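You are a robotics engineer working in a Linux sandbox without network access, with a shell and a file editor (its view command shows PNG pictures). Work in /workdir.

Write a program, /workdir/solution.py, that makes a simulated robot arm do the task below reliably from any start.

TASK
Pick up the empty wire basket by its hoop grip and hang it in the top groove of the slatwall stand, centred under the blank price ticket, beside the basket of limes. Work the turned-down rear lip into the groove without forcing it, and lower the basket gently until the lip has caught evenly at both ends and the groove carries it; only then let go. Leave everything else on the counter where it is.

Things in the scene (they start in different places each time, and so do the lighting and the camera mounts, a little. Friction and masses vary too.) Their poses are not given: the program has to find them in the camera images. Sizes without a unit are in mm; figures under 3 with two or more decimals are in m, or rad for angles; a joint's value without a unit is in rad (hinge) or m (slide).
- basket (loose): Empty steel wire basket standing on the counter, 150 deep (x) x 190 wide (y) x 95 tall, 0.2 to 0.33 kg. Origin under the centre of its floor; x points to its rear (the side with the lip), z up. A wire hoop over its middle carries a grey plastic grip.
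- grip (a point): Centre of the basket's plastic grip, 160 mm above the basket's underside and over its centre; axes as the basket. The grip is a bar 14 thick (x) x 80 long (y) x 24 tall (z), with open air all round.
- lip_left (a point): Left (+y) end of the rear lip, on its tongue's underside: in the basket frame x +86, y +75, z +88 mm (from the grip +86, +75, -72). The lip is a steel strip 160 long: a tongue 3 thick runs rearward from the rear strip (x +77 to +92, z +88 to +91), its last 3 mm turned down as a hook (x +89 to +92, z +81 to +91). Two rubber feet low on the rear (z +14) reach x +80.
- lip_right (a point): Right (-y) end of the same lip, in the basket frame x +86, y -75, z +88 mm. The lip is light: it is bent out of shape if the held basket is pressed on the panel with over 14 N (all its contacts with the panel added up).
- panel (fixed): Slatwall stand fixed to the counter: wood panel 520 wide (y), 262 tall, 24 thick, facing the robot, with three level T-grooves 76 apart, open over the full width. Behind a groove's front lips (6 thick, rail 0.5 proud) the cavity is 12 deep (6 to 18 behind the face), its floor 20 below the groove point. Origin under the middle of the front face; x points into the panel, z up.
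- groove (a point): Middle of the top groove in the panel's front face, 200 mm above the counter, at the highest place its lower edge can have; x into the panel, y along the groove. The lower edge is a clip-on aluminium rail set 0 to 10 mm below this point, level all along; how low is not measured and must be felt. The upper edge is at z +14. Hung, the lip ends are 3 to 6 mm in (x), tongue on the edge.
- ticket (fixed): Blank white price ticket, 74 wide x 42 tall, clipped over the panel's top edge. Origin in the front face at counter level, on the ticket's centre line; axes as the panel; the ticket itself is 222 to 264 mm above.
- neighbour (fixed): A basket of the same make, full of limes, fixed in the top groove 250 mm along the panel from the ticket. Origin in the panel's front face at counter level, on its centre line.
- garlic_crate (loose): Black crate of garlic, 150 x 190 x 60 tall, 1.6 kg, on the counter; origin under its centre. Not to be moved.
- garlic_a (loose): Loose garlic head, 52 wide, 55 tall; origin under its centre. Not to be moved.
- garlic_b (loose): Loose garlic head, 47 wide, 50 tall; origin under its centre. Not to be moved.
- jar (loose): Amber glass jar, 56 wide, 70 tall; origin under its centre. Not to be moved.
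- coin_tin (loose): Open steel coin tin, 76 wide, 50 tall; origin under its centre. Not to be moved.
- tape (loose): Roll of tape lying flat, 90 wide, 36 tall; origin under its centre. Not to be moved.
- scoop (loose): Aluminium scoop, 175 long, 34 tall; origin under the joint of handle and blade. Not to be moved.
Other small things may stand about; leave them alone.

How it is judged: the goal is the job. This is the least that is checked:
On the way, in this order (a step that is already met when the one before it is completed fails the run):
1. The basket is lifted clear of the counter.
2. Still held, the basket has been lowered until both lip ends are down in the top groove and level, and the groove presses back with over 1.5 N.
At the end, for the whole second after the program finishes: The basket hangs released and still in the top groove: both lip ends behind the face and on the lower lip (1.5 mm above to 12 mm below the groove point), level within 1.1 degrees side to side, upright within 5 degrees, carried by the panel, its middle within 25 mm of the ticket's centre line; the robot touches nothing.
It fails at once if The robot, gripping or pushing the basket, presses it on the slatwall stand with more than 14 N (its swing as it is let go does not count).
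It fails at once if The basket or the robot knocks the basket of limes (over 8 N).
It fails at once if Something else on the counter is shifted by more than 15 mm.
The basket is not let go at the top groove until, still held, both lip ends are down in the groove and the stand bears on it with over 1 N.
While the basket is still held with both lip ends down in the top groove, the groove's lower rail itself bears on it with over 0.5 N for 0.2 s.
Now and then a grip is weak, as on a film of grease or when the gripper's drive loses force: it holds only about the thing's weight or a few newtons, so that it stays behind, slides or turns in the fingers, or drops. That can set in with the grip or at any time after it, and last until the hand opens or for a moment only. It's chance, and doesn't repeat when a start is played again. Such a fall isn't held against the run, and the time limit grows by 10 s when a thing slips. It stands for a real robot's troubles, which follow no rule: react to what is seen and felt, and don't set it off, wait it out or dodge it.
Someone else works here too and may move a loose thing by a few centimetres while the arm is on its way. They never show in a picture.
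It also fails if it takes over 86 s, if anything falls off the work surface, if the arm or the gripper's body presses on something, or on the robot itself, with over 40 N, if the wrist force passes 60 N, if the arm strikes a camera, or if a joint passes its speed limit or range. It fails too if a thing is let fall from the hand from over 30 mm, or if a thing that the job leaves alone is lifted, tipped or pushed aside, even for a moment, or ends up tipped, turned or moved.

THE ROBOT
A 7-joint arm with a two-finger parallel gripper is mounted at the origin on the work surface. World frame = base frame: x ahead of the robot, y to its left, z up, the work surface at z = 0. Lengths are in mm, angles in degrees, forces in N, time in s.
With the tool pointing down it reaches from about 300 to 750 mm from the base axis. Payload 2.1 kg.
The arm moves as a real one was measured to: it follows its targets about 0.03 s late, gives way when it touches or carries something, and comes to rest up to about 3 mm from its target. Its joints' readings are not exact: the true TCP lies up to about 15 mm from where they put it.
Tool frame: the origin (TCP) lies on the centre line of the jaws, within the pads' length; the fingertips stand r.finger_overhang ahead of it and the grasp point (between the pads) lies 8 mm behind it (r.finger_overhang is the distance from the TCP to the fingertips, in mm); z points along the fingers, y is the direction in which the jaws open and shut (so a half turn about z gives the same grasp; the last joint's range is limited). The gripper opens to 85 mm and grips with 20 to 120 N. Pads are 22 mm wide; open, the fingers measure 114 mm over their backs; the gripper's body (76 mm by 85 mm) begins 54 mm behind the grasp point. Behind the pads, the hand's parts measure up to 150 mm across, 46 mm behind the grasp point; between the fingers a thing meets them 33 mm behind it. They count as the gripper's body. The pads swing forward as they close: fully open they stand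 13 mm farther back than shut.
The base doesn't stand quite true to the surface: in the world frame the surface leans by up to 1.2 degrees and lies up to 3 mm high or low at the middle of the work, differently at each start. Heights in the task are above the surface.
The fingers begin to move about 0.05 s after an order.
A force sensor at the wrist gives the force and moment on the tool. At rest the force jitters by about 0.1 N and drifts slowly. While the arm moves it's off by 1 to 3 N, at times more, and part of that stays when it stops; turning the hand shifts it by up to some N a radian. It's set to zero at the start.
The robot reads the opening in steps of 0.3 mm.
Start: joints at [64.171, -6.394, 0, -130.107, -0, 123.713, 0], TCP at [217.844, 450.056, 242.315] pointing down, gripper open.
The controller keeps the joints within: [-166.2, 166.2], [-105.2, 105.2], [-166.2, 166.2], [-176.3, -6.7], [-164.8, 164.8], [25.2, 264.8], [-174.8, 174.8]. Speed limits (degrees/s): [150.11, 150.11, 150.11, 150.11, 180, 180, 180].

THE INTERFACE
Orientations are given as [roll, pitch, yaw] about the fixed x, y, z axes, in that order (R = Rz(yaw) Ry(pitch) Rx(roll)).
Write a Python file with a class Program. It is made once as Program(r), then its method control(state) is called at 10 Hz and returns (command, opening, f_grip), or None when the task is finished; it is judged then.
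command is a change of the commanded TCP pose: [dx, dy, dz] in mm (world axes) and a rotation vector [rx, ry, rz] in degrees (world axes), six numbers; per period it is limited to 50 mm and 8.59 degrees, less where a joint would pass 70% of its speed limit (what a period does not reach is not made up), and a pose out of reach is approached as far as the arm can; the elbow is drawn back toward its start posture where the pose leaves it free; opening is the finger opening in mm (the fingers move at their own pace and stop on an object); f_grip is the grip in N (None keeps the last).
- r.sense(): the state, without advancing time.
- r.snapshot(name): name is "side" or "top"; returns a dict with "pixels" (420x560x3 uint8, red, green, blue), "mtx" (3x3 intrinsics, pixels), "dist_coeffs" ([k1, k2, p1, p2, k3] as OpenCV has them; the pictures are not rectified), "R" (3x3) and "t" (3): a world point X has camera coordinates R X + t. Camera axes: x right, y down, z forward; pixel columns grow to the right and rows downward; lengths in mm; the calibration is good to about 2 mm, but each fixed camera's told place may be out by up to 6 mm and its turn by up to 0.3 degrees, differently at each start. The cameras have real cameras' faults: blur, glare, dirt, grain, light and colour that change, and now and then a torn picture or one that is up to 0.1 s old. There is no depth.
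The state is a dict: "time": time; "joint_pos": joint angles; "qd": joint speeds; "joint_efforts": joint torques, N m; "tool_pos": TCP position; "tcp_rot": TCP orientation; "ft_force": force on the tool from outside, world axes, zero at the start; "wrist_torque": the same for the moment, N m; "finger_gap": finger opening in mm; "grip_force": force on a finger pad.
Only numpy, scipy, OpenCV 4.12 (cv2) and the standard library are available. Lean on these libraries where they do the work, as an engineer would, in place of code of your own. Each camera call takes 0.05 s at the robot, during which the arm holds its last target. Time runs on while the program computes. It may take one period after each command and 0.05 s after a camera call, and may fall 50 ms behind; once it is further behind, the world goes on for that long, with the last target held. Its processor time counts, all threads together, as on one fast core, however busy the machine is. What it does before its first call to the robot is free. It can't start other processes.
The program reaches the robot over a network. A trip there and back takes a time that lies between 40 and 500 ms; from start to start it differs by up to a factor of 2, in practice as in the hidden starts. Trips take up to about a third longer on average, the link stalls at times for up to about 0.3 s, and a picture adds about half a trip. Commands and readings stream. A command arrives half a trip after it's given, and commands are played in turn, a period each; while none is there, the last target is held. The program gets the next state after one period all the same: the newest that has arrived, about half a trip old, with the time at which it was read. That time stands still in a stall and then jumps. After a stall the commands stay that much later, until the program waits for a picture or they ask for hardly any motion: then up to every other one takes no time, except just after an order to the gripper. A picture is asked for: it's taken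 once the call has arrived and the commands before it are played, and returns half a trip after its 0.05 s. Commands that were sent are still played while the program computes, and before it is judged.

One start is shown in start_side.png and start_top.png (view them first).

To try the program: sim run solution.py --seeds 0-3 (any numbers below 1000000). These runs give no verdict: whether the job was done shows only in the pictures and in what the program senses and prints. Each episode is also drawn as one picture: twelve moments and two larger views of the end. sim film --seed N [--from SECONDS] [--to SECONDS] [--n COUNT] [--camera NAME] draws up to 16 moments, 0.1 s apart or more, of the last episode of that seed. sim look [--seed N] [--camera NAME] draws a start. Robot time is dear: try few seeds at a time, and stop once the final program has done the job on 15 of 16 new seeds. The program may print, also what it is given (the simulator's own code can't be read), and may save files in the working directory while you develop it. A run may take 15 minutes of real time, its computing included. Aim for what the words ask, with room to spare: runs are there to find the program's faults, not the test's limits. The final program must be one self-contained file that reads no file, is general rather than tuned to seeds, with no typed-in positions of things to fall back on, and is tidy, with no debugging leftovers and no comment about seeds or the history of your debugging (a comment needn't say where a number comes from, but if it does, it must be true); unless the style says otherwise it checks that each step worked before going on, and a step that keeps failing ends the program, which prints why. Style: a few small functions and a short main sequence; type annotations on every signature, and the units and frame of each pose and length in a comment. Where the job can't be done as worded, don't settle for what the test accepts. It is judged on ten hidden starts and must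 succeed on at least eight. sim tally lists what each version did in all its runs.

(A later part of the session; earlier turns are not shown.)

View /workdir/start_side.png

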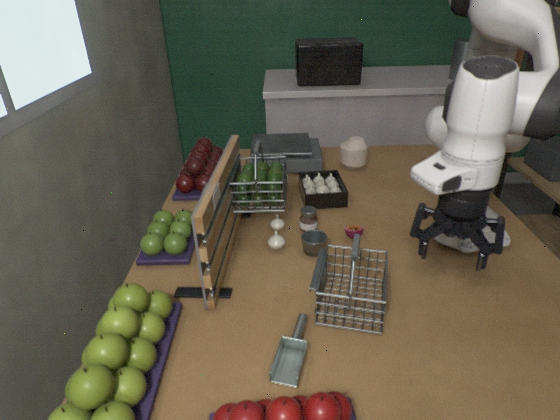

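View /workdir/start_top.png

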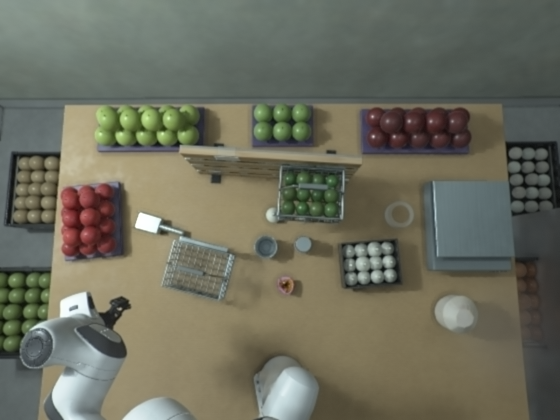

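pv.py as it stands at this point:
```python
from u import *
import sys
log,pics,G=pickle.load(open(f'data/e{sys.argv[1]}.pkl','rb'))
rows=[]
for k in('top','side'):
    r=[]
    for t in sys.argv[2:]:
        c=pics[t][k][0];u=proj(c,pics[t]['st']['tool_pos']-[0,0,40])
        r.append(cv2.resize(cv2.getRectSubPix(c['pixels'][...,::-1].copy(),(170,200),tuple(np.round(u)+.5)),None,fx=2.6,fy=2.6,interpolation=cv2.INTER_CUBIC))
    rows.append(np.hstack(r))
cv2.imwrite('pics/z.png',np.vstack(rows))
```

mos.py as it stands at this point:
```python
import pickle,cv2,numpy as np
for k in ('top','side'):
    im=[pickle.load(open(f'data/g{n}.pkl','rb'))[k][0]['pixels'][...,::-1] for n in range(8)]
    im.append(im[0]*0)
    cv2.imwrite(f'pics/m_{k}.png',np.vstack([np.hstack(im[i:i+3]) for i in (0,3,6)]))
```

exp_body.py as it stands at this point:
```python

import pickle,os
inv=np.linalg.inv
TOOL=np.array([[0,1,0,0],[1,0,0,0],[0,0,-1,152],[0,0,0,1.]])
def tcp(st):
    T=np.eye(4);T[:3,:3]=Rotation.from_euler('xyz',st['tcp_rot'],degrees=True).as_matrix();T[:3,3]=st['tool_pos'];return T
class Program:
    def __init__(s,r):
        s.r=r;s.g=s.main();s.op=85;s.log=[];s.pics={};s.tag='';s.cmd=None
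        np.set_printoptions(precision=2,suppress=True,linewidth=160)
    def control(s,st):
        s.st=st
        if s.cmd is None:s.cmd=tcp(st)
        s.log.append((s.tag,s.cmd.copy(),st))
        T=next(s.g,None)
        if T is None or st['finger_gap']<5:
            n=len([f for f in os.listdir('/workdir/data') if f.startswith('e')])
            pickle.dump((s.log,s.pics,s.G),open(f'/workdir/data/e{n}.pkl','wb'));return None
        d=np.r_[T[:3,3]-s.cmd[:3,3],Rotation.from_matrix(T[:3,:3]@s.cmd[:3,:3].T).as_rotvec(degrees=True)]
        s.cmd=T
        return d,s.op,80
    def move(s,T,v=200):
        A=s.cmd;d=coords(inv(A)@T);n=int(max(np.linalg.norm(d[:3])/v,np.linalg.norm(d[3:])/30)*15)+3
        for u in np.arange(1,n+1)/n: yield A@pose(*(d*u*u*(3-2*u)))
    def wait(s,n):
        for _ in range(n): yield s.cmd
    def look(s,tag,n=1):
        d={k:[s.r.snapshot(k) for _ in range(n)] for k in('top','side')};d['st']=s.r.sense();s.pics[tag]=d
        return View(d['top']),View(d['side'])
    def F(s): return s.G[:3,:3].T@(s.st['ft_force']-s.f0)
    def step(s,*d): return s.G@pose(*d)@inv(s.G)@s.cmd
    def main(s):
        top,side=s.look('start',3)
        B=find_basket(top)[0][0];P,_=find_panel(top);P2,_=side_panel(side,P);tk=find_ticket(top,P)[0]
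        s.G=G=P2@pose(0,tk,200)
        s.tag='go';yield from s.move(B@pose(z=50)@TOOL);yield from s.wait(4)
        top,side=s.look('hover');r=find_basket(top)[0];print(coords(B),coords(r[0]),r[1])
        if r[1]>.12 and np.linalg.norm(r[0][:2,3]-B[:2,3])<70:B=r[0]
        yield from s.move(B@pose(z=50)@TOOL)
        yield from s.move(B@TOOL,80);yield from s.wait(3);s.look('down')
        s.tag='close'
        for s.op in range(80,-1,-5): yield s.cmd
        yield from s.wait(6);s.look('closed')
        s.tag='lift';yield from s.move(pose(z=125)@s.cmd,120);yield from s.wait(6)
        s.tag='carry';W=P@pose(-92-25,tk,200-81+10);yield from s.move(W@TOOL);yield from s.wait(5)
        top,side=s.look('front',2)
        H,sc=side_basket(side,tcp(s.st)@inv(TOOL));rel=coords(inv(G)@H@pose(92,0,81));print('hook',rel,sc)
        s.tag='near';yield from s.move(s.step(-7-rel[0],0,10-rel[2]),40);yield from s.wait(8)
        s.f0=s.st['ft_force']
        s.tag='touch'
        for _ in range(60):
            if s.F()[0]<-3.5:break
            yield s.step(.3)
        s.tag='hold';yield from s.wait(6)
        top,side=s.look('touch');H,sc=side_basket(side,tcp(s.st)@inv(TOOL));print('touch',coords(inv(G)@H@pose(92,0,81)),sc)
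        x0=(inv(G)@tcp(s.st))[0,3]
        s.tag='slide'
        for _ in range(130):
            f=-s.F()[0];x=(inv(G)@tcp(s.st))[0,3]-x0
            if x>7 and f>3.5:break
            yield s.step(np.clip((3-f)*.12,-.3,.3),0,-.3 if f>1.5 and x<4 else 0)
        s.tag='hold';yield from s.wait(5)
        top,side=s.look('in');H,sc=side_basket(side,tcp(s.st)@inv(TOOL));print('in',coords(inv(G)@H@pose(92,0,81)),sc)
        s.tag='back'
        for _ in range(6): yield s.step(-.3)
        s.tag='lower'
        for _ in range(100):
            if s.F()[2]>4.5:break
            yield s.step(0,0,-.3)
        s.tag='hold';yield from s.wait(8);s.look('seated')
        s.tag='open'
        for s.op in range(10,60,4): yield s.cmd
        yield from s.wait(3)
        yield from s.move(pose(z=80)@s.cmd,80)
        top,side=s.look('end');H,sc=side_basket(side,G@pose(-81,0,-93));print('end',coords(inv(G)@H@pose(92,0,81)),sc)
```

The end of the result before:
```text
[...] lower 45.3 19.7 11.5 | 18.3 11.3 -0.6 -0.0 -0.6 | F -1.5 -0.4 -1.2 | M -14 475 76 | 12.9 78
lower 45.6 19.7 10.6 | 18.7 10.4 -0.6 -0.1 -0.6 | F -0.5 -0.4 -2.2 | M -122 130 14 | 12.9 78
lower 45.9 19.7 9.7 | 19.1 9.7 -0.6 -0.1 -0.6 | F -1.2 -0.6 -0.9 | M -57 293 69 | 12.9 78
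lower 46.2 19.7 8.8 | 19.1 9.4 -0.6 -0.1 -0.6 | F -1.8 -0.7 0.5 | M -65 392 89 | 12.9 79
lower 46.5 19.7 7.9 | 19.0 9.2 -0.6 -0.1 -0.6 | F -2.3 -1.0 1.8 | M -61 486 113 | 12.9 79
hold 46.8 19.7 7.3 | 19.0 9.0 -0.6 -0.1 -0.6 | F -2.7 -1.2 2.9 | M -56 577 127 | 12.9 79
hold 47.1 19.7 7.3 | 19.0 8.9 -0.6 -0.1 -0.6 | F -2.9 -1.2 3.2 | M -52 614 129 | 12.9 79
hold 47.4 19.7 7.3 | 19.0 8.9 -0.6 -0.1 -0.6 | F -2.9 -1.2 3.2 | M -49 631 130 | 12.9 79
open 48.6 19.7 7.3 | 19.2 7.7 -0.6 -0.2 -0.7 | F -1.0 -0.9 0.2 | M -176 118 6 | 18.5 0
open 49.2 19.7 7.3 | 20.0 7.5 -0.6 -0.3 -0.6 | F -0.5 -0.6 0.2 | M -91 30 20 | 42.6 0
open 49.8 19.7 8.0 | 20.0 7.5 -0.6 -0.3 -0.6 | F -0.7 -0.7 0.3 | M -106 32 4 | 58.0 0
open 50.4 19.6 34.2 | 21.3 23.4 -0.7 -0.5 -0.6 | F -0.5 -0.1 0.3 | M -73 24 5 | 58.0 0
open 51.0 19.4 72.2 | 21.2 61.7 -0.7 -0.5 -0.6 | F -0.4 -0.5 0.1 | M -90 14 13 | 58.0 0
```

```bash
cd /workdir; python3 pv.py 1 front touch seated end; cp pics/z.png pics/a.png; python3 pv.py 2 hover front touch end; python3 -c "
import cv2,numpy as np
cv2.imwrite('pics/z.png',np.vstack([cv2.imread('pics/a.png')[520:],cv2.imread('pics/z.png')]))"
```

View /workdir/pics/z.png

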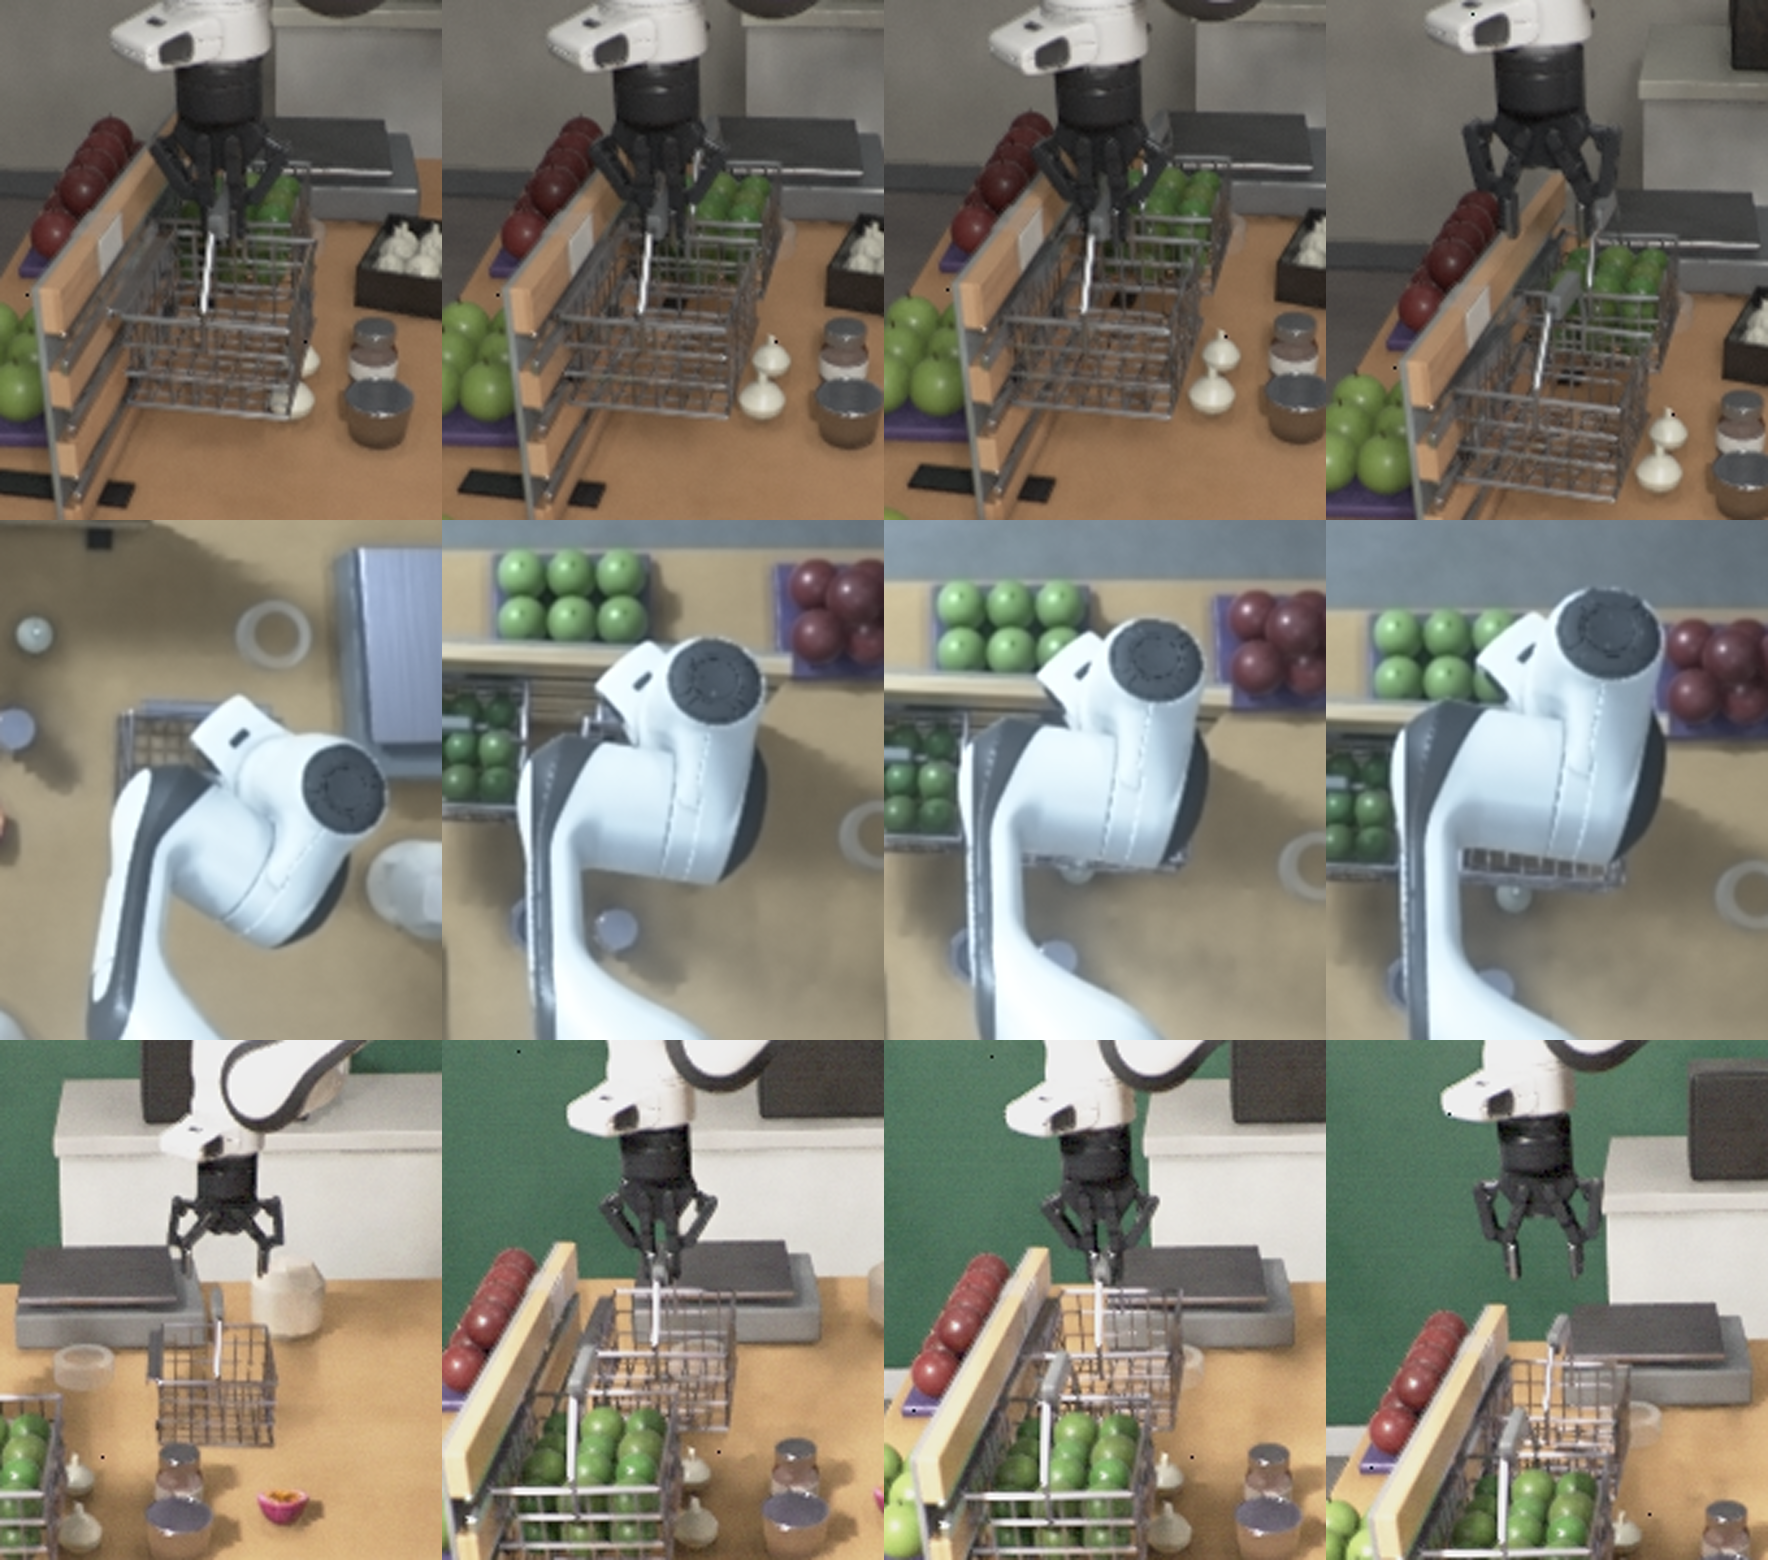

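```bash
cd /workdir; cat > solution.py <<'E'
"""Hang the empty wire basket in the top groove of the slatwall stand, under the ticket.

The cameras bring the lip to within a few millimetres of the groove; the rest is done by touch.

Units: mm, degrees, N, N mm and s. A pose is a 4x4 matrix. Frames:
  world   the robot's base frame, as its joint readings have it
  scene   the world as the cameras have it (x and z from the side camera, y from the top one)
  basket  origin under the centre of its floor, x to the rear, z up
  hook    basket axes, origin at the middle of the lip's lower rear edge
  panel   origin under the middle of the front face, x into the panel, z up
  groove  panel axes, origin on the ticket's centre line at the height of the groove point
"""
from __future__ import annotations

from typing import Any, Callable, Generator, NamedTuple, Sequence

import cv2
import numpy as np
from scipy.spatial.transform import Rotation

Array = np.ndarray
Command = tuple[Array, float, float]
Steps = Generator[Command, None, Any]  # an action: yields one command per control period

cv2.setNumThreads(1)


class Setback(Exception):
    """A step did not work; the message says why."""


# ---------------------------------------------------------------- geometry

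def poses(rows: Array) -> Array:
    """Poses from rows of x, y, z (mm) and a rotation vector (degrees)."""
    out = np.tile(np.eye(4), (len(rows), 1, 1))
    out[:, :3, :3] = Rotation.from_rotvec(rows[:, 3:], degrees=True).as_matrix()
    out[:, :3, 3] = rows[:, :3]
    return out


def pose(x: float = 0, y: float = 0, z: float = 0, rx: float = 0, ry: float = 0, rz: float = 0) -> Array:
    """One pose from a translation (mm) and a rotation vector (degrees)."""
    return poses(np.array([[x, y, z, rx, ry, rz]], float))[0]


def grid(x: Any = 0, y: Any = 0, z: Any = 0, rx: Any = 0, ry: Any = 0, rz: Any = 0) -> Array:
    """Poses for all combinations of the given values (mm, degrees)."""
    return poses(np.stack(np.meshgrid(x, y, z, rx, ry, rz), -1).reshape(-1, 6).astype(float))


def span(reach: float, step: float) -> Array:
    """Values from -reach to +reach."""
    return np.arange(-reach, reach + step / 2, step)


def change(start: Array, end: Array) -> Array:
    """Translation (mm) and rotation vector (degrees) between two poses, in their parent's axes."""
    turn = Rotation.from_matrix(end[:3, :3] @ start[:3, :3].T)
    return np.r_[end[:3, 3] - start[:3, 3], turn.as_rotvec(degrees=True)]


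def heading(frame: Array) -> float:
    """Angle (degrees) of a pose's x axis about its parent's z axis."""
    return float(np.degrees(np.arctan2(frame[1, 0], frame[0, 0])))


# TCP pose in the basket frame (mm): pointing down, jaws across the grip, pads centred on it.
GRASP = np.array([[0, 1, 0, 0], [1, 0, 0, 0], [0, 0, -1, 151], [0, 0, 0, 1]], float)
HOOK = pose(92, 0, 81)                      # hook frame in the basket frame, mm
TCP_IN_HOOK = np.linalg.inv(HOOK) @ GRASP   # TCP pose in the hook frame, mm

OPEN = 85.0          # finger opening, mm
GRIP_FORCE = 80.0    # N
HOVER = 45.0         # height of the waiting hand above its grasp pose, mm
LIFT = 125.0         # height of the carried basket's underside above the counter, mm
TILT = 4.0           # degrees about groove y; keeps the rubber feet off the next groove's rail
SEARCH_FROM = 12.0   # groove z (mm) at which the hook first meets the face, above the opening
PRESS = 3.0          # force of the hook on the face while it feels for the opening, N
ATTEMPTS = 4


# ---------------------------------------------------------------- line models

class Model(NamedTuple):
    """Straight lines on a thing: pairs of end points in the thing's own frame, mm."""
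    wires: list                  # seen as a ridge
    edges: list                  # seen as a step
    tint: tuple | None = None    # what a wire, or an edge's left side, has more of; None: any contrast


DARK, GREY = (-1, 0, 0), (0, 1, 0)  # directions among a View's channels


def ring(z: float) -> list:
    """The four wires round the basket at height z (basket frame, mm)."""
    corners = [(75, 95, z), (-75, 95, z), (-75, -95, z), (75, -95, z)]
    return [(corners[i - 1], corners[i]) for i in range(4)]


# A line that is listed more than once counts for more. Basket frame, mm:
WIRE_X, WIRE_Y = np.linspace(-75, 75, 8)[1:-1], np.linspace(-95, 95, 10)[1:-1]
BASKET = Model(
    wires=[wire for z in (2, 35, 66, 94, 94) for wire in ring(z)]
    + [((x, -95, 2), (x, 95, 2)) for x in WIRE_X]
    + [((-75, y, 2), (75, y, 2)) for y in WIRE_Y]
    + [((x, y, 2), (x, y, 94)) for x in WIRE_X for y in (-95, 95)]
    + [((-75, y, 2), (-75, y, 94)) for y in WIRE_Y]
    + [((0, 97 * side, 105), (0, 52 * side, 160)) for side in (-1, 1)],
    edges=2 * [((92, -80, 91), (92, 80, 91))]
    + 2 * [((77, y, 91), (92, y, 91)) for y in (-80, 80)]
    + 2 * [((x, -40, 172), (x, 40, 172)) for x in (-7, 7)])
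BASKET_BARS = Model(  # lip, grip and end walls: what is left of it in a blurred picture
    wires=[((84, y, 91), (84, 0, 91)) for y in (-80, 80)]
    + 2 * [((0, -40, 170), (0, 40, 170))]
    + [((0, y, 50), (x, y, 50)) for x in (-70, 70) for y in (-95, 95)],
    edges=[], tint=GREY)

# Panel frame, mm:
QUARTERS = (-260, -130, 0, 130)
SLAT_ENDS = 4 * [((4, 260, z), (17, 260, z)) for z in (218, 142, 66)]
PANEL_BAR = Model(wires=[((12, y, 262), (12, y + 130, 262)) for y in QUARTERS], edges=[])
PANEL_ABOVE = Model(
    wires=[],
    edges=[((x, y, 262), (x, y + 130, 262)) for x in (0, 24) for y in QUARTERS]
    + 4 * [((0, y, 262), (24, y, 262)) for y in (-260, 260)]
    + [((0, y, z), (0, y, z + 131)) for y in (-260, 260) for z in (0, 131)])
PANEL_END_ON = Model(
    wires=[],
    edges=[((0, y, 262), (0, y + 130, 262)) for y in QUARTERS]
    + 5 * [((0, y, 262), (20, y, 262)) for y in (-260, -260, 260)]
    + [((0, 260, z), (0, 260, z + 42)) for z in (62, 138, 217)]
    + 2 * [((0, -260, 214), (0, -260, 262))] + SLAT_ENDS)
PANEL_METAL = Model(  # where the wood meets its metal backing and groove linings
    wires=[],
    edges=[((18, 260, z), (18, 260, z + 131)) for z in (0, 131)]
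    + [((18, y + 130, 262), (18, y, 262)) for y in QUARTERS]
    + 2 * [((17, 260, z), (10, 260, z)) for z in (180, 104, 28)] + SLAT_ENDS,
    tint=GREY)

# Tool frame, mm, with the fingers fully open:
FINGERS = Model(wires=[((0, y, -6), (0, y, -34)) for y in (-49, 49)], edges=[], tint=DARK)
FINGERTIPS = Model(wires=[], edges=[((11, y + 5, -2), (11, y - 5, -2)) for y in (-49, 49)], tint=DARK)


# ---------------------------------------------------------------- vision

class View:
    """A rectified picture at twice its size. Channels: log brightness, blue over red, green over red."""

    def __init__(self, shots: list[dict]) -> None:
        shot = shots[0]
        logs = np.log(np.mean([s["pixels"] for s in shots], axis=0, dtype=np.float32) + 20)
        channels = cv2.transform(logs, np.array([[1 / 3, 1 / 3, 1 / 3], [-1.5, 0, 1.5], [-1, 1, 0]]))
        intrinsics = np.diag([2.0, 2.0, 1.0]) @ shot["mtx"]
        maps = cv2.initUndistortRectifyMap(shot["mtx"], shot["dist_coeffs"], None, intrinsics,
                                           (2 * logs.shape[1], 2 * logs.shape[0]), cv2.CV_32FC1)
        self.image = cv2.remap(channels, *maps, cv2.INTER_CUBIC, borderMode=cv2.BORDER_REPLICATE)
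        self.projection = intrinsics @ np.c_[shot["R"], shot["t"]]
        self.blurred: dict[float, Array] = {}

    def without(self, background: View) -> View:
        """Keep only what has changed since an earlier view from the same camera."""
        self.image, self.blurred = self.image - background.image, {}
        return self

    def project(self, points: Array, frames: Array) -> Array:
        """Pixels (column + 1j * row), one row per scene pose, of points (mm) in the posed frame."""
        rays = self.projection @ frames @ np.c_[points, np.ones(len(points))].T
        return ((rays[:, 0] + 1j * rays[:, 1]) / rays[:, 2]).astype(np.complex64)

    def sample(self, pixels: Array, blur: float) -> Array:
        """The channels at the given pixels, after a Gaussian blur (pixels)."""
        if blur not in self.blurred:
            self.blurred[blur] = cv2.GaussianBlur(self.image, (0, 0), blur)
        where = np.ascontiguousarray(pixels, np.complex64).view(np.float32).reshape(len(pixels), -1, 2)
        values = cv2.remap(self.blurred[blur], where, None, cv2.INTER_LINEAR, borderMode=cv2.BORDER_REPLICATE)
        return values.reshape(*pixels.shape, 3)

    def match(self, model: Model, frames: Array, blur: float = 1.0) -> Array:
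        """Mean contrast along the model's lines (about 0 to 1) for each scene pose."""
        if len(frames) > 200:
            return np.concatenate([self.match(model, frames[i:i + 200], blur) for i in range(0, len(frames), 200)])
        ends = self.project(np.reshape(model.wires + model.edges, (-1, 3)), frames)[:, None]
        along = ends[..., 1::2] - ends[..., ::2]
        length = np.abs(along) + 1e-3
        across = 1j * along / length * (1.0 + 1.7 * blur)
        pixels = ends[..., ::2] + along * np.linspace(0.06, 0.94, 10, dtype=np.float32)[:, None]
        left, middle, right = (self.sample(pixels + side * across, blur) for side in (-1, 0, 1))
        contrast = middle - np.clip(middle, np.minimum(left, right), np.maximum(left, right))
        steps = np.s_[:, :, len(model.wires):]
        contrast[steps] = (left[steps] - right[steps]) / 3
        per_line = (contrast / (0.1 + np.abs(contrast))).mean(axis=1)
        strength = np.linalg.norm(per_line, axis=-1) if model.tint is None else per_line @ model.tint
        return np.average(strength, axis=1, weights=length[:, 0])


def best_pose(score: Callable[[Array], Array], guesses: Array, spread: Sequence[float],
              rounds: int = 6) -> tuple[Array, float]:
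    """The best of the guessed scene poses, refined by cross-entropy search, and its score.

    spread: how far to search along and about the pose's own axes (mm, degrees); 0 holds an axis.
    """
    start = guesses[score(guesses).argmax()]
    random = np.random.default_rng(0)
    mean, covariance = np.zeros(6), np.diag(np.square(spread, dtype=float))
    for _ in range(rounds):
        tries = random.multivariate_normal(mean, covariance, 96)
        elite = tries[np.argsort(-score(start @ poses(tries)))[:12]]
        mean, covariance = elite.mean(axis=0), 0.25 * covariance + 0.75 * np.cov(elite.T)
    found = start @ pose(*mean)
    return found, float(score(found[None])[0])


def find_ticket(top: View, panel: Array) -> float:
    """Panel y (mm) of the ticket: the stretch of the top slat that is whiter than both its sides."""
    ys, zs = span(260, 2), np.arange(230, 256, 4)  # panel frame, mm
    pixels = top.project(np.array([(-1, y, z) for z in zs for y in ys]), panel[None])
    white = (top.sample(pixels, 1.0) @ GREY).reshape(len(zs), -1).mean(axis=0)
    centres = span(200, 2)
    contrast = [white[abs(ys - y) < 36].mean() - max(white[abs(ys - y - d) < 9].mean() for d in (-47, 47))
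                for y in centres]
    if max(contrast) < 0.07:
        raise Setback("the ticket was not found")
    return float(centres[np.argmax(contrast)])


def find_groove(top: View, side: View) -> Array:
    """The groove frame's pose in the scene."""
    ahead = grid(x=np.arange(500, 840, 7), y=span(120, 40), rz=span(24, 2))  # all within reach, mm
    rough = ahead[np.argsort(-top.match(PANEL_BAR, ahead, 5.0) - top.match(PANEL_ABOVE, ahead, 3.0))[:5]]
    guesses = np.concatenate([guess @ grid(x=span(4, 2), y=span(60, 4), rz=span(1, 1)) for guess in rough])
    above, top_score = best_pose(lambda p: top.match(PANEL_ABOVE, p, 1.5), guesses, (2, 3, 0, 0, 0, 0.5))
    to_panel = pose(y=-find_ticket(top, above), z=-200)  # panel frame in the groove frame, mm
    guesses = grid(x=span(22, 2), z=span(22, 2)) @ above @ np.linalg.inv(to_panel)
    groove, side_score = best_pose(
        lambda p: side.match(PANEL_END_ON, p @ to_panel) + side.match(PANEL_METAL, p @ to_panel),
        guesses, (2, 0, 2, 0.7, 0.7, 0.5), rounds=10)
    if top_score < 0.3 or side_score < 0.6:
        raise Setback("the stand was not found")
    return pose(*groove[:3, 3], rz=(heading(above) + heading(groove)) / 2)


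def fit_basket(top: View, side: View, guess: Array) -> tuple[Array, float]:
    """Scene pose of an upright basket near a guessed one, and its score in the two views together."""
    rough, _ = best_pose(lambda p: top.match(BASKET_BARS, p, 3.0), guess[None], (4, 6, 0, 0, 0, 4), rounds=3)
    guesses = rough @ grid(x=span(6, 3), y=span(15, 3), rz=span(3, 1.5))
    above, top_score = best_pose(lambda p: top.match(BASKET, p), guesses, (1.5, 1.5, 0, 0, 0, 1), rounds=3)
    guesses = grid(x=span(20, 2), z=span(20, 2)) @ above
    basket, side_score = best_pose(lambda p: side.match(BASKET, p), guesses, (1, 0, 1, 0, 0, 0.7), rounds=3)
    return basket, top_score + side_score


def find_basket(top: View, side: View) -> Array:
    """Scene pose of the empty basket, searched for all over the counter."""
    guesses = grid(x=np.arange(220, 660, 9), y=span(450, 12), rz=span(45, 10))  # all within reach, mm
    scores = top.match(BASKET_BARS, guesses, 4.0)
    fits = []
    for _ in range(4):
        guess = guesses[scores.argmax()]
        scores[np.linalg.norm(guesses[:, :3, 3] - guess[:3, 3], axis=1) < 50] = -1
        fits.append(fit_basket(top, side, guess))
    basket, score = max(fits, key=lambda fit: fit[1])
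    if score < 0.3:
        raise Setback("no upright empty basket was found on the counter")
    return basket


def follow_basket(side: View, last: Array) -> Array:
    """Scene pose of the basket, which may have been slid over the counter since its last pose."""
    rough = last @ grid(x=span(64, 4), y=span(63, 7), rz=span(16, 4))
    rough = rough[np.argsort(-side.match(BASKET, rough, 2.0))[:12]]
    guesses = np.concatenate([guess @ grid(x=span(2, 2), y=span(3, 3), rz=span(1.5, 1.5)) for guess in (last, *rough)])
    basket, score = best_pose(lambda p: side.match(BASKET, p), guesses, (1, 2, 0, 0, 0, 1), rounds=4)
    if score < 0.16:
        raise Setback("the basket is not where it was last seen")
    return basket


def find_fingers(side: View, tcp: Array) -> Array:
    """Scene pose of the open hand's TCP near the expected one, which stands if the fingers don't show."""
    found, score = best_pose(lambda p: side.match(FINGERS, p, 4.0) + side.match(FINGERTIPS, p, 1.5),
                             grid(x=span(22, 2), z=span(22, 2)) @ tcp, (0, 1, 1, 0, 0, 0), rounds=3)
    return found if score > 0.6 else tcp


def find_raised_basket(side: View, expected: Array) -> Array:
    """Scene pose of the held or hanging basket near the expected one; it may have slid or rolled."""
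    to_basket = pose(z=-160)  # basket frame seen from the grip, mm
    guesses = grid(x=span(16, 2), z=span(24, 2)) @ expected @ np.linalg.inv(to_basket)
    guesses = np.concatenate([guesses @ roll for roll in grid(rx=span(9, 3))])
    grip, score = best_pose(lambda p: side.match(BASKET, p @ to_basket), guesses, (1, 0, 1, 1, 0.7, 0.7))
    if score < 0.13:
        raise Setback("the basket is not to be seen at the stand")
    return grip @ to_basket
E
cat > t4.py <<'E'
import solution as S
from solution import *
import pickle,time
np.set_printoptions(precision=2,suppress=True,linewidth=170)
inv=np.linalg.inv
co=lambda T:change(np.eye(4),T)
bp=S.best_pose;sc=[]
def bp2(*a,**k):
    r=bp(*a,**k);sc.append(round(r[1],2));return r
S.best_pose=bp2
def tcp(st):
    T=np.eye(4);T[:3,:3]=Rotation.from_euler('xyz',st['tcp_rot'],degrees=True).as_matrix();T[:3,3]=st['tool_pos'];return T
def draw(shots,models,T,size=200):
    v=View(shots);s0=shots[0]
    rgb=cv2.undistort(s0['pixels'][...,::-1].copy(),s0['mtx'],s0['dist_coeffs'])
    z=v.project(np.reshape(sum([m.wires+m.edges for m in models],[]),(-1,3)),T[None])[0]/2
    uv=np.c_[z.real,z.imag];size/=2;c0=(uv.max(0)+uv.min(0))/2-size/2;s=400/size
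    im=cv2.warpAffine(rgb,np.array([[s,0,-s*c0[0]],[0,s,-s*c0[1]]]),(400,400),flags=cv2.INTER_CUBIC)
    for a,b in ((uv-c0)*s*16).astype(int).reshape(-1,2,2): cv2.line(im,tuple(a),tuple(b),(0,0,255),1,cv2.LINE_AA,4)
    return im
if __name__=='__main__':
  ims=[]
  for n in range(8):
    d=pickle.load(open(f'data/g{n}.pkl','rb'));t=time.process_time()
    top,side=View(d['top'][:2]),View(d['side'][:2]);sc.clear()
    G=find_groove(top,side);t1=time.process_time();B=find_basket(top,side);t2=time.process_time();B2=follow_basket(View(d['side'][2:]),pose(25,-20)@B);t3=time.process_time()
    T=tcp(d['st']);F=find_fingers(side,T)
    print(n,co(G)[[0,1,2,5]],co(B)[[0,1,2,5]],change(B,B2)[[0,1,5]],change(T,F)[:3],np.diff([t,t1,t2,t3]),'\n   ',sc)
    ims.append(draw(d['side'],[FINGERS,FINGERTIPS],F,240))
  for n in range(3):
    log,p,_=pickle.load(open(f'data/e{n}.pkl','rb'))
    top,side=View(p['start']['top']),View(p['start']['side']);G=find_groove(top,side);B=find_basket(top,side)
    for k in('hover','down'):
        sc.clear();T=tcp(p[k]['st']);F=find_fingers(View(p[k]['side']),T);F2=find_fingers(View(p[k]['side']).without(side),T)
        print(n,k,change(T,F)[:3],change(T,F2)[:3],change(B,follow_basket(View(p[k]['side']),B)),sc)
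        if n:ims.append(draw(p[k]['side'],[FINGERS,FINGERTIPS],F))
    for k in('front','touch','in','seated','end'):
      for diff in(0,1):
        T=tcp(p[k if k!='end' else 'seated']['st'])@inv(GRASP);v=View(p[k]['side']);sc.clear()
        try:H=find_raised_basket(v.without(side) if diff else v,T);print('  ',k,diff,co(inv(G)@H@HOOK),change(T@HOOK,H@HOOK)[:3],sc)
        except Setback:print('  ',k,diff,sc)
  cv2.imwrite('pics/z.png',np.vstack([np.hstack(ims[i:i+4]) for i in(0,4,8)]))
E
python3 t4.py
```

View /workdir/pics/z.png

```text
0 [707.89 106.68 200.3   -6.59] [341.37 304.19   3.24  12.21] [-0.49 -6.87 -0.14] [3.81 0.09 2.37] [0.36 0.39 0.31] 
    [0.53, 1.0, 0.29, 0.24, 0.25, 0.2, 0.14, 0.12, 0.14, 0.14, 0.13, 0.14, 0.06, 0.04, 0.26, 0.85]
1 [677.94 169.05 201.05   6.2 ] [ 357.52 -294.41    7.76  -11.07] [-0.02 -0.1   0.26] [ 0.28 -0.14  2.53] [0.28 0.31 0.19] 
    [0.6, 1.1, 0.26, 0.19, 0.26, 0.22, 0.11, 0.13, 0.13, 0.07, 0.04, 0.12, 0.14, 0.22, 0.26, 1.13]
2 [696.64 104.96 198.31  -6.07] [369.38 289.83  -2.19  15.68] [ 0.06 -0.35  0.05] [ 8.03 -0.01 -1.06] [0.32 0.33 0.22] 
    [0.58, 1.07, 0.31, 0.2, 0.25, 0.21, 0.13, 0.11, 0.19, 0.07, 0.05, 0.16, 0.18, 0.14, 0.25, 0.66]
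3 [720.77 132.67 199.08  -5.64] [369.29 314.93   4.05  15.56] [ 0.83 -4.82  0.98] [7.95 0.03 6.22] [0.27 0.34 0.22] 
    [0.57, 1.06, 0.24, 0.25, 0.2, 0.21, 0.16, 0.14, 0.15, 0.12, 0.12, 0.17, 0.12, 0.11, 0.21, 0.76]
4 [667.17 100.58 203.04   0.73] [ 361.59 -284.52   -4.33   -7.76] [-0.05 -0.18  0.08] [ 4.4  -0.19  2.73] [0.29 0.35 0.22] 
    [0.56, 1.17, 0.26, 0.22, 0.35, 0.14, 0.19, 0.16, 0.19, 0.16, 0.2, 0.14, 0.1, 0.06, 0.36, 0.61]
5 [ 695.13 -104.08  195.97   -3.45] [ 358.79 -280.2    -6.03   -3.89] [0.37 0.54 0.22] [-1.2  -0.39  1.31] [0.31 0.36 0.23] 
    [0.57, 1.09, 0.25, 0.16, 0.24, 0.22, 0.1, 0.18, 0.16, 0.1, 0.16, 0.17, 0.15, 0.12, 0.24, 0.93]
6 [ 687.54 -138.81  202.15   -1.58] [373.97 305.26   4.69 -15.49] [ 0.01 -0.23 -0.04] [-0.67  0.33  0.18] [0.28 0.34 0.24] 
    [0.57, 1.1, 0.36, 0.19, 0.31, 0.2, 0.18, 0.11, 0.18, 0.1, 0.15, 0.11, 0.04, 0.05, 0.31, 0.96]
7 [702.57 157.37 204.47  -3.34] [356.55 289.64   0.28  17.  ] [ 0.09 -0.49 -0.02] [5.54 0.22 5.33] [0.3  0.36 0.23] 
    [0.55, 1.0, 0.29, 0.24, 0.27, 0.2, 0.17, 0.13, 0.21, 0.14, 0.12, 0.17, 0.07, 0.05, 0.27, 0.65]
0 hover [ 1.48 -0.11 -1.04] [ 2.38  0.08 -0.98] [-0.59 -7.03  0.    0.    0.   -0.03] [1.29, 1.27, 0.26]
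0 down [ 1.2  -0.17  1.28] [ 1.59 -0.09  0.52] [-0.58 -7.03  0.    0.    0.   -0.06] [1.27, 1.24, 0.26]
   front 0 [0.11]
   front 1 [0.04]
   touch 0 [0.11]
   touch 1 [0.05]
   in 0 [0.1]
   in 1 [0.05]
   seated 0 [0.09]
   seated 1 [0.04]
   end 0 [0.1]
   end 1 [0.02]
1 hover [ 1.49 -0.11 -1.13] [ 2.39  0.09 -1.01] [-0.62 -7.08  0.    0.    0.   -0.03] [1.28, 1.27, 0.26]
1 down [ 1.15 -0.18  1.25] [ 1.52 -0.1   0.44] [-0.54 -6.89  0.    0.    0.   -0.07] [1.26, 1.23, 0.26]
   front 0 [-19.39   6.7   18.61   3.01   0.01   0.98] [-3.08  5.71 10.18] [0.21]
   front 1 [-18.42  -2.81  -6.15  -2.87   0.77  -0.19] [ -3.2   -3.85 -14.58] [0.2]
   touch 0 [10.34 -0.73 -6.   -1.22  1.3  -0.25] [ -3.39  -1.53 -11.96] [0.21]
   touch 1 [ 9.77 -1.15 -4.91 -1.3   0.81 -0.3 ] [ -4.    -1.89 -10.88] [0.21]
   in 0 [14.95 -1.31  5.21 -0.9   1.36 -0.45] [-5.59 -1.5  -1.02] [0.22]
   in 1 [17.77 -4.9  -8.79 -2.98  0.94 -1.02] [ -3.2   -5.38 -15.02] [0.18]
   seated 0 [ 19.83  -5.79 -19.06  -3.4    0.98  -1.68] [ -1.    -6.87 -17.77] [0.19]
   seated 1 [14.89  4.01 -5.82  2.92  0.95 -0.61] [-4.78  3.43 -4.52] [0.2]
   end 0 [10.52  2.53  1.19  2.42 -1.46 -0.65] [-9.29  2.46  2.49] [0.22]
   end 1 [ 12.64   3.96 -13.03   2.92  -0.85  -0.62] [ -7.02   3.64 -11.73] [0.22]
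2 hover [-1.57 -0.03 -1.76] [-1.89 -0.01 -3.57] [-0.18 -0.66  0.    0.    0.   -0.17] [1.16, 1.3, 0.23]
2 down [-0.29  0.02 -3.22] [-1.96 -0.   -2.91] [-0.31 -1.2   0.    0.    0.   -0.14] [1.01, 1.11, 0.23]
   front 0 [-33.07   0.46   4.82   0.58   0.44  -0.36] [-5.1   0.64 -8.79] [0.24]
   front 1 [-32.98   0.71   4.53   0.67   0.6   -0.28] [-4.99  0.88 -9.08] [0.24]
   touch 0 [-0.14 -0.57  3.64 -0.06  1.08 -0.25] [ -5.4   -0.03 -14.95] [0.19]
   touch 1 [-0.41 -0.19  7.9  -0.21  1.79  0.13] [ -5.65   0.37 -10.68] [0.21]
   in 0 [11.92  4.47  4.04  3.1   0.8   0.16] [ -6.76   4.92 -12.84] [0.2]
   in 1 [12.81  0.67  6.62  0.29  1.16  0.15] [ -6.1    1.07 -10.26] [0.2]
   seated 0 [13.46  3.17 -2.37  2.46  1.37 -0.09] [ -5.5    3.75 -12.05] [0.21]
   seated 1 [13.54  1.03  0.46  1.01  0.62 -0.14] [-5.55  1.61 -9.23] [0.2]
   end 0 [10.75  1.75  0.49  1.68 -0.89 -0.15] [-8.29  2.5  -9.2 ] [0.19]
   end 1 [11.08  2.22 -5.22  2.71 -1.94 -0.75] [ -7.93   2.94 -14.9 ] [0.18]
```

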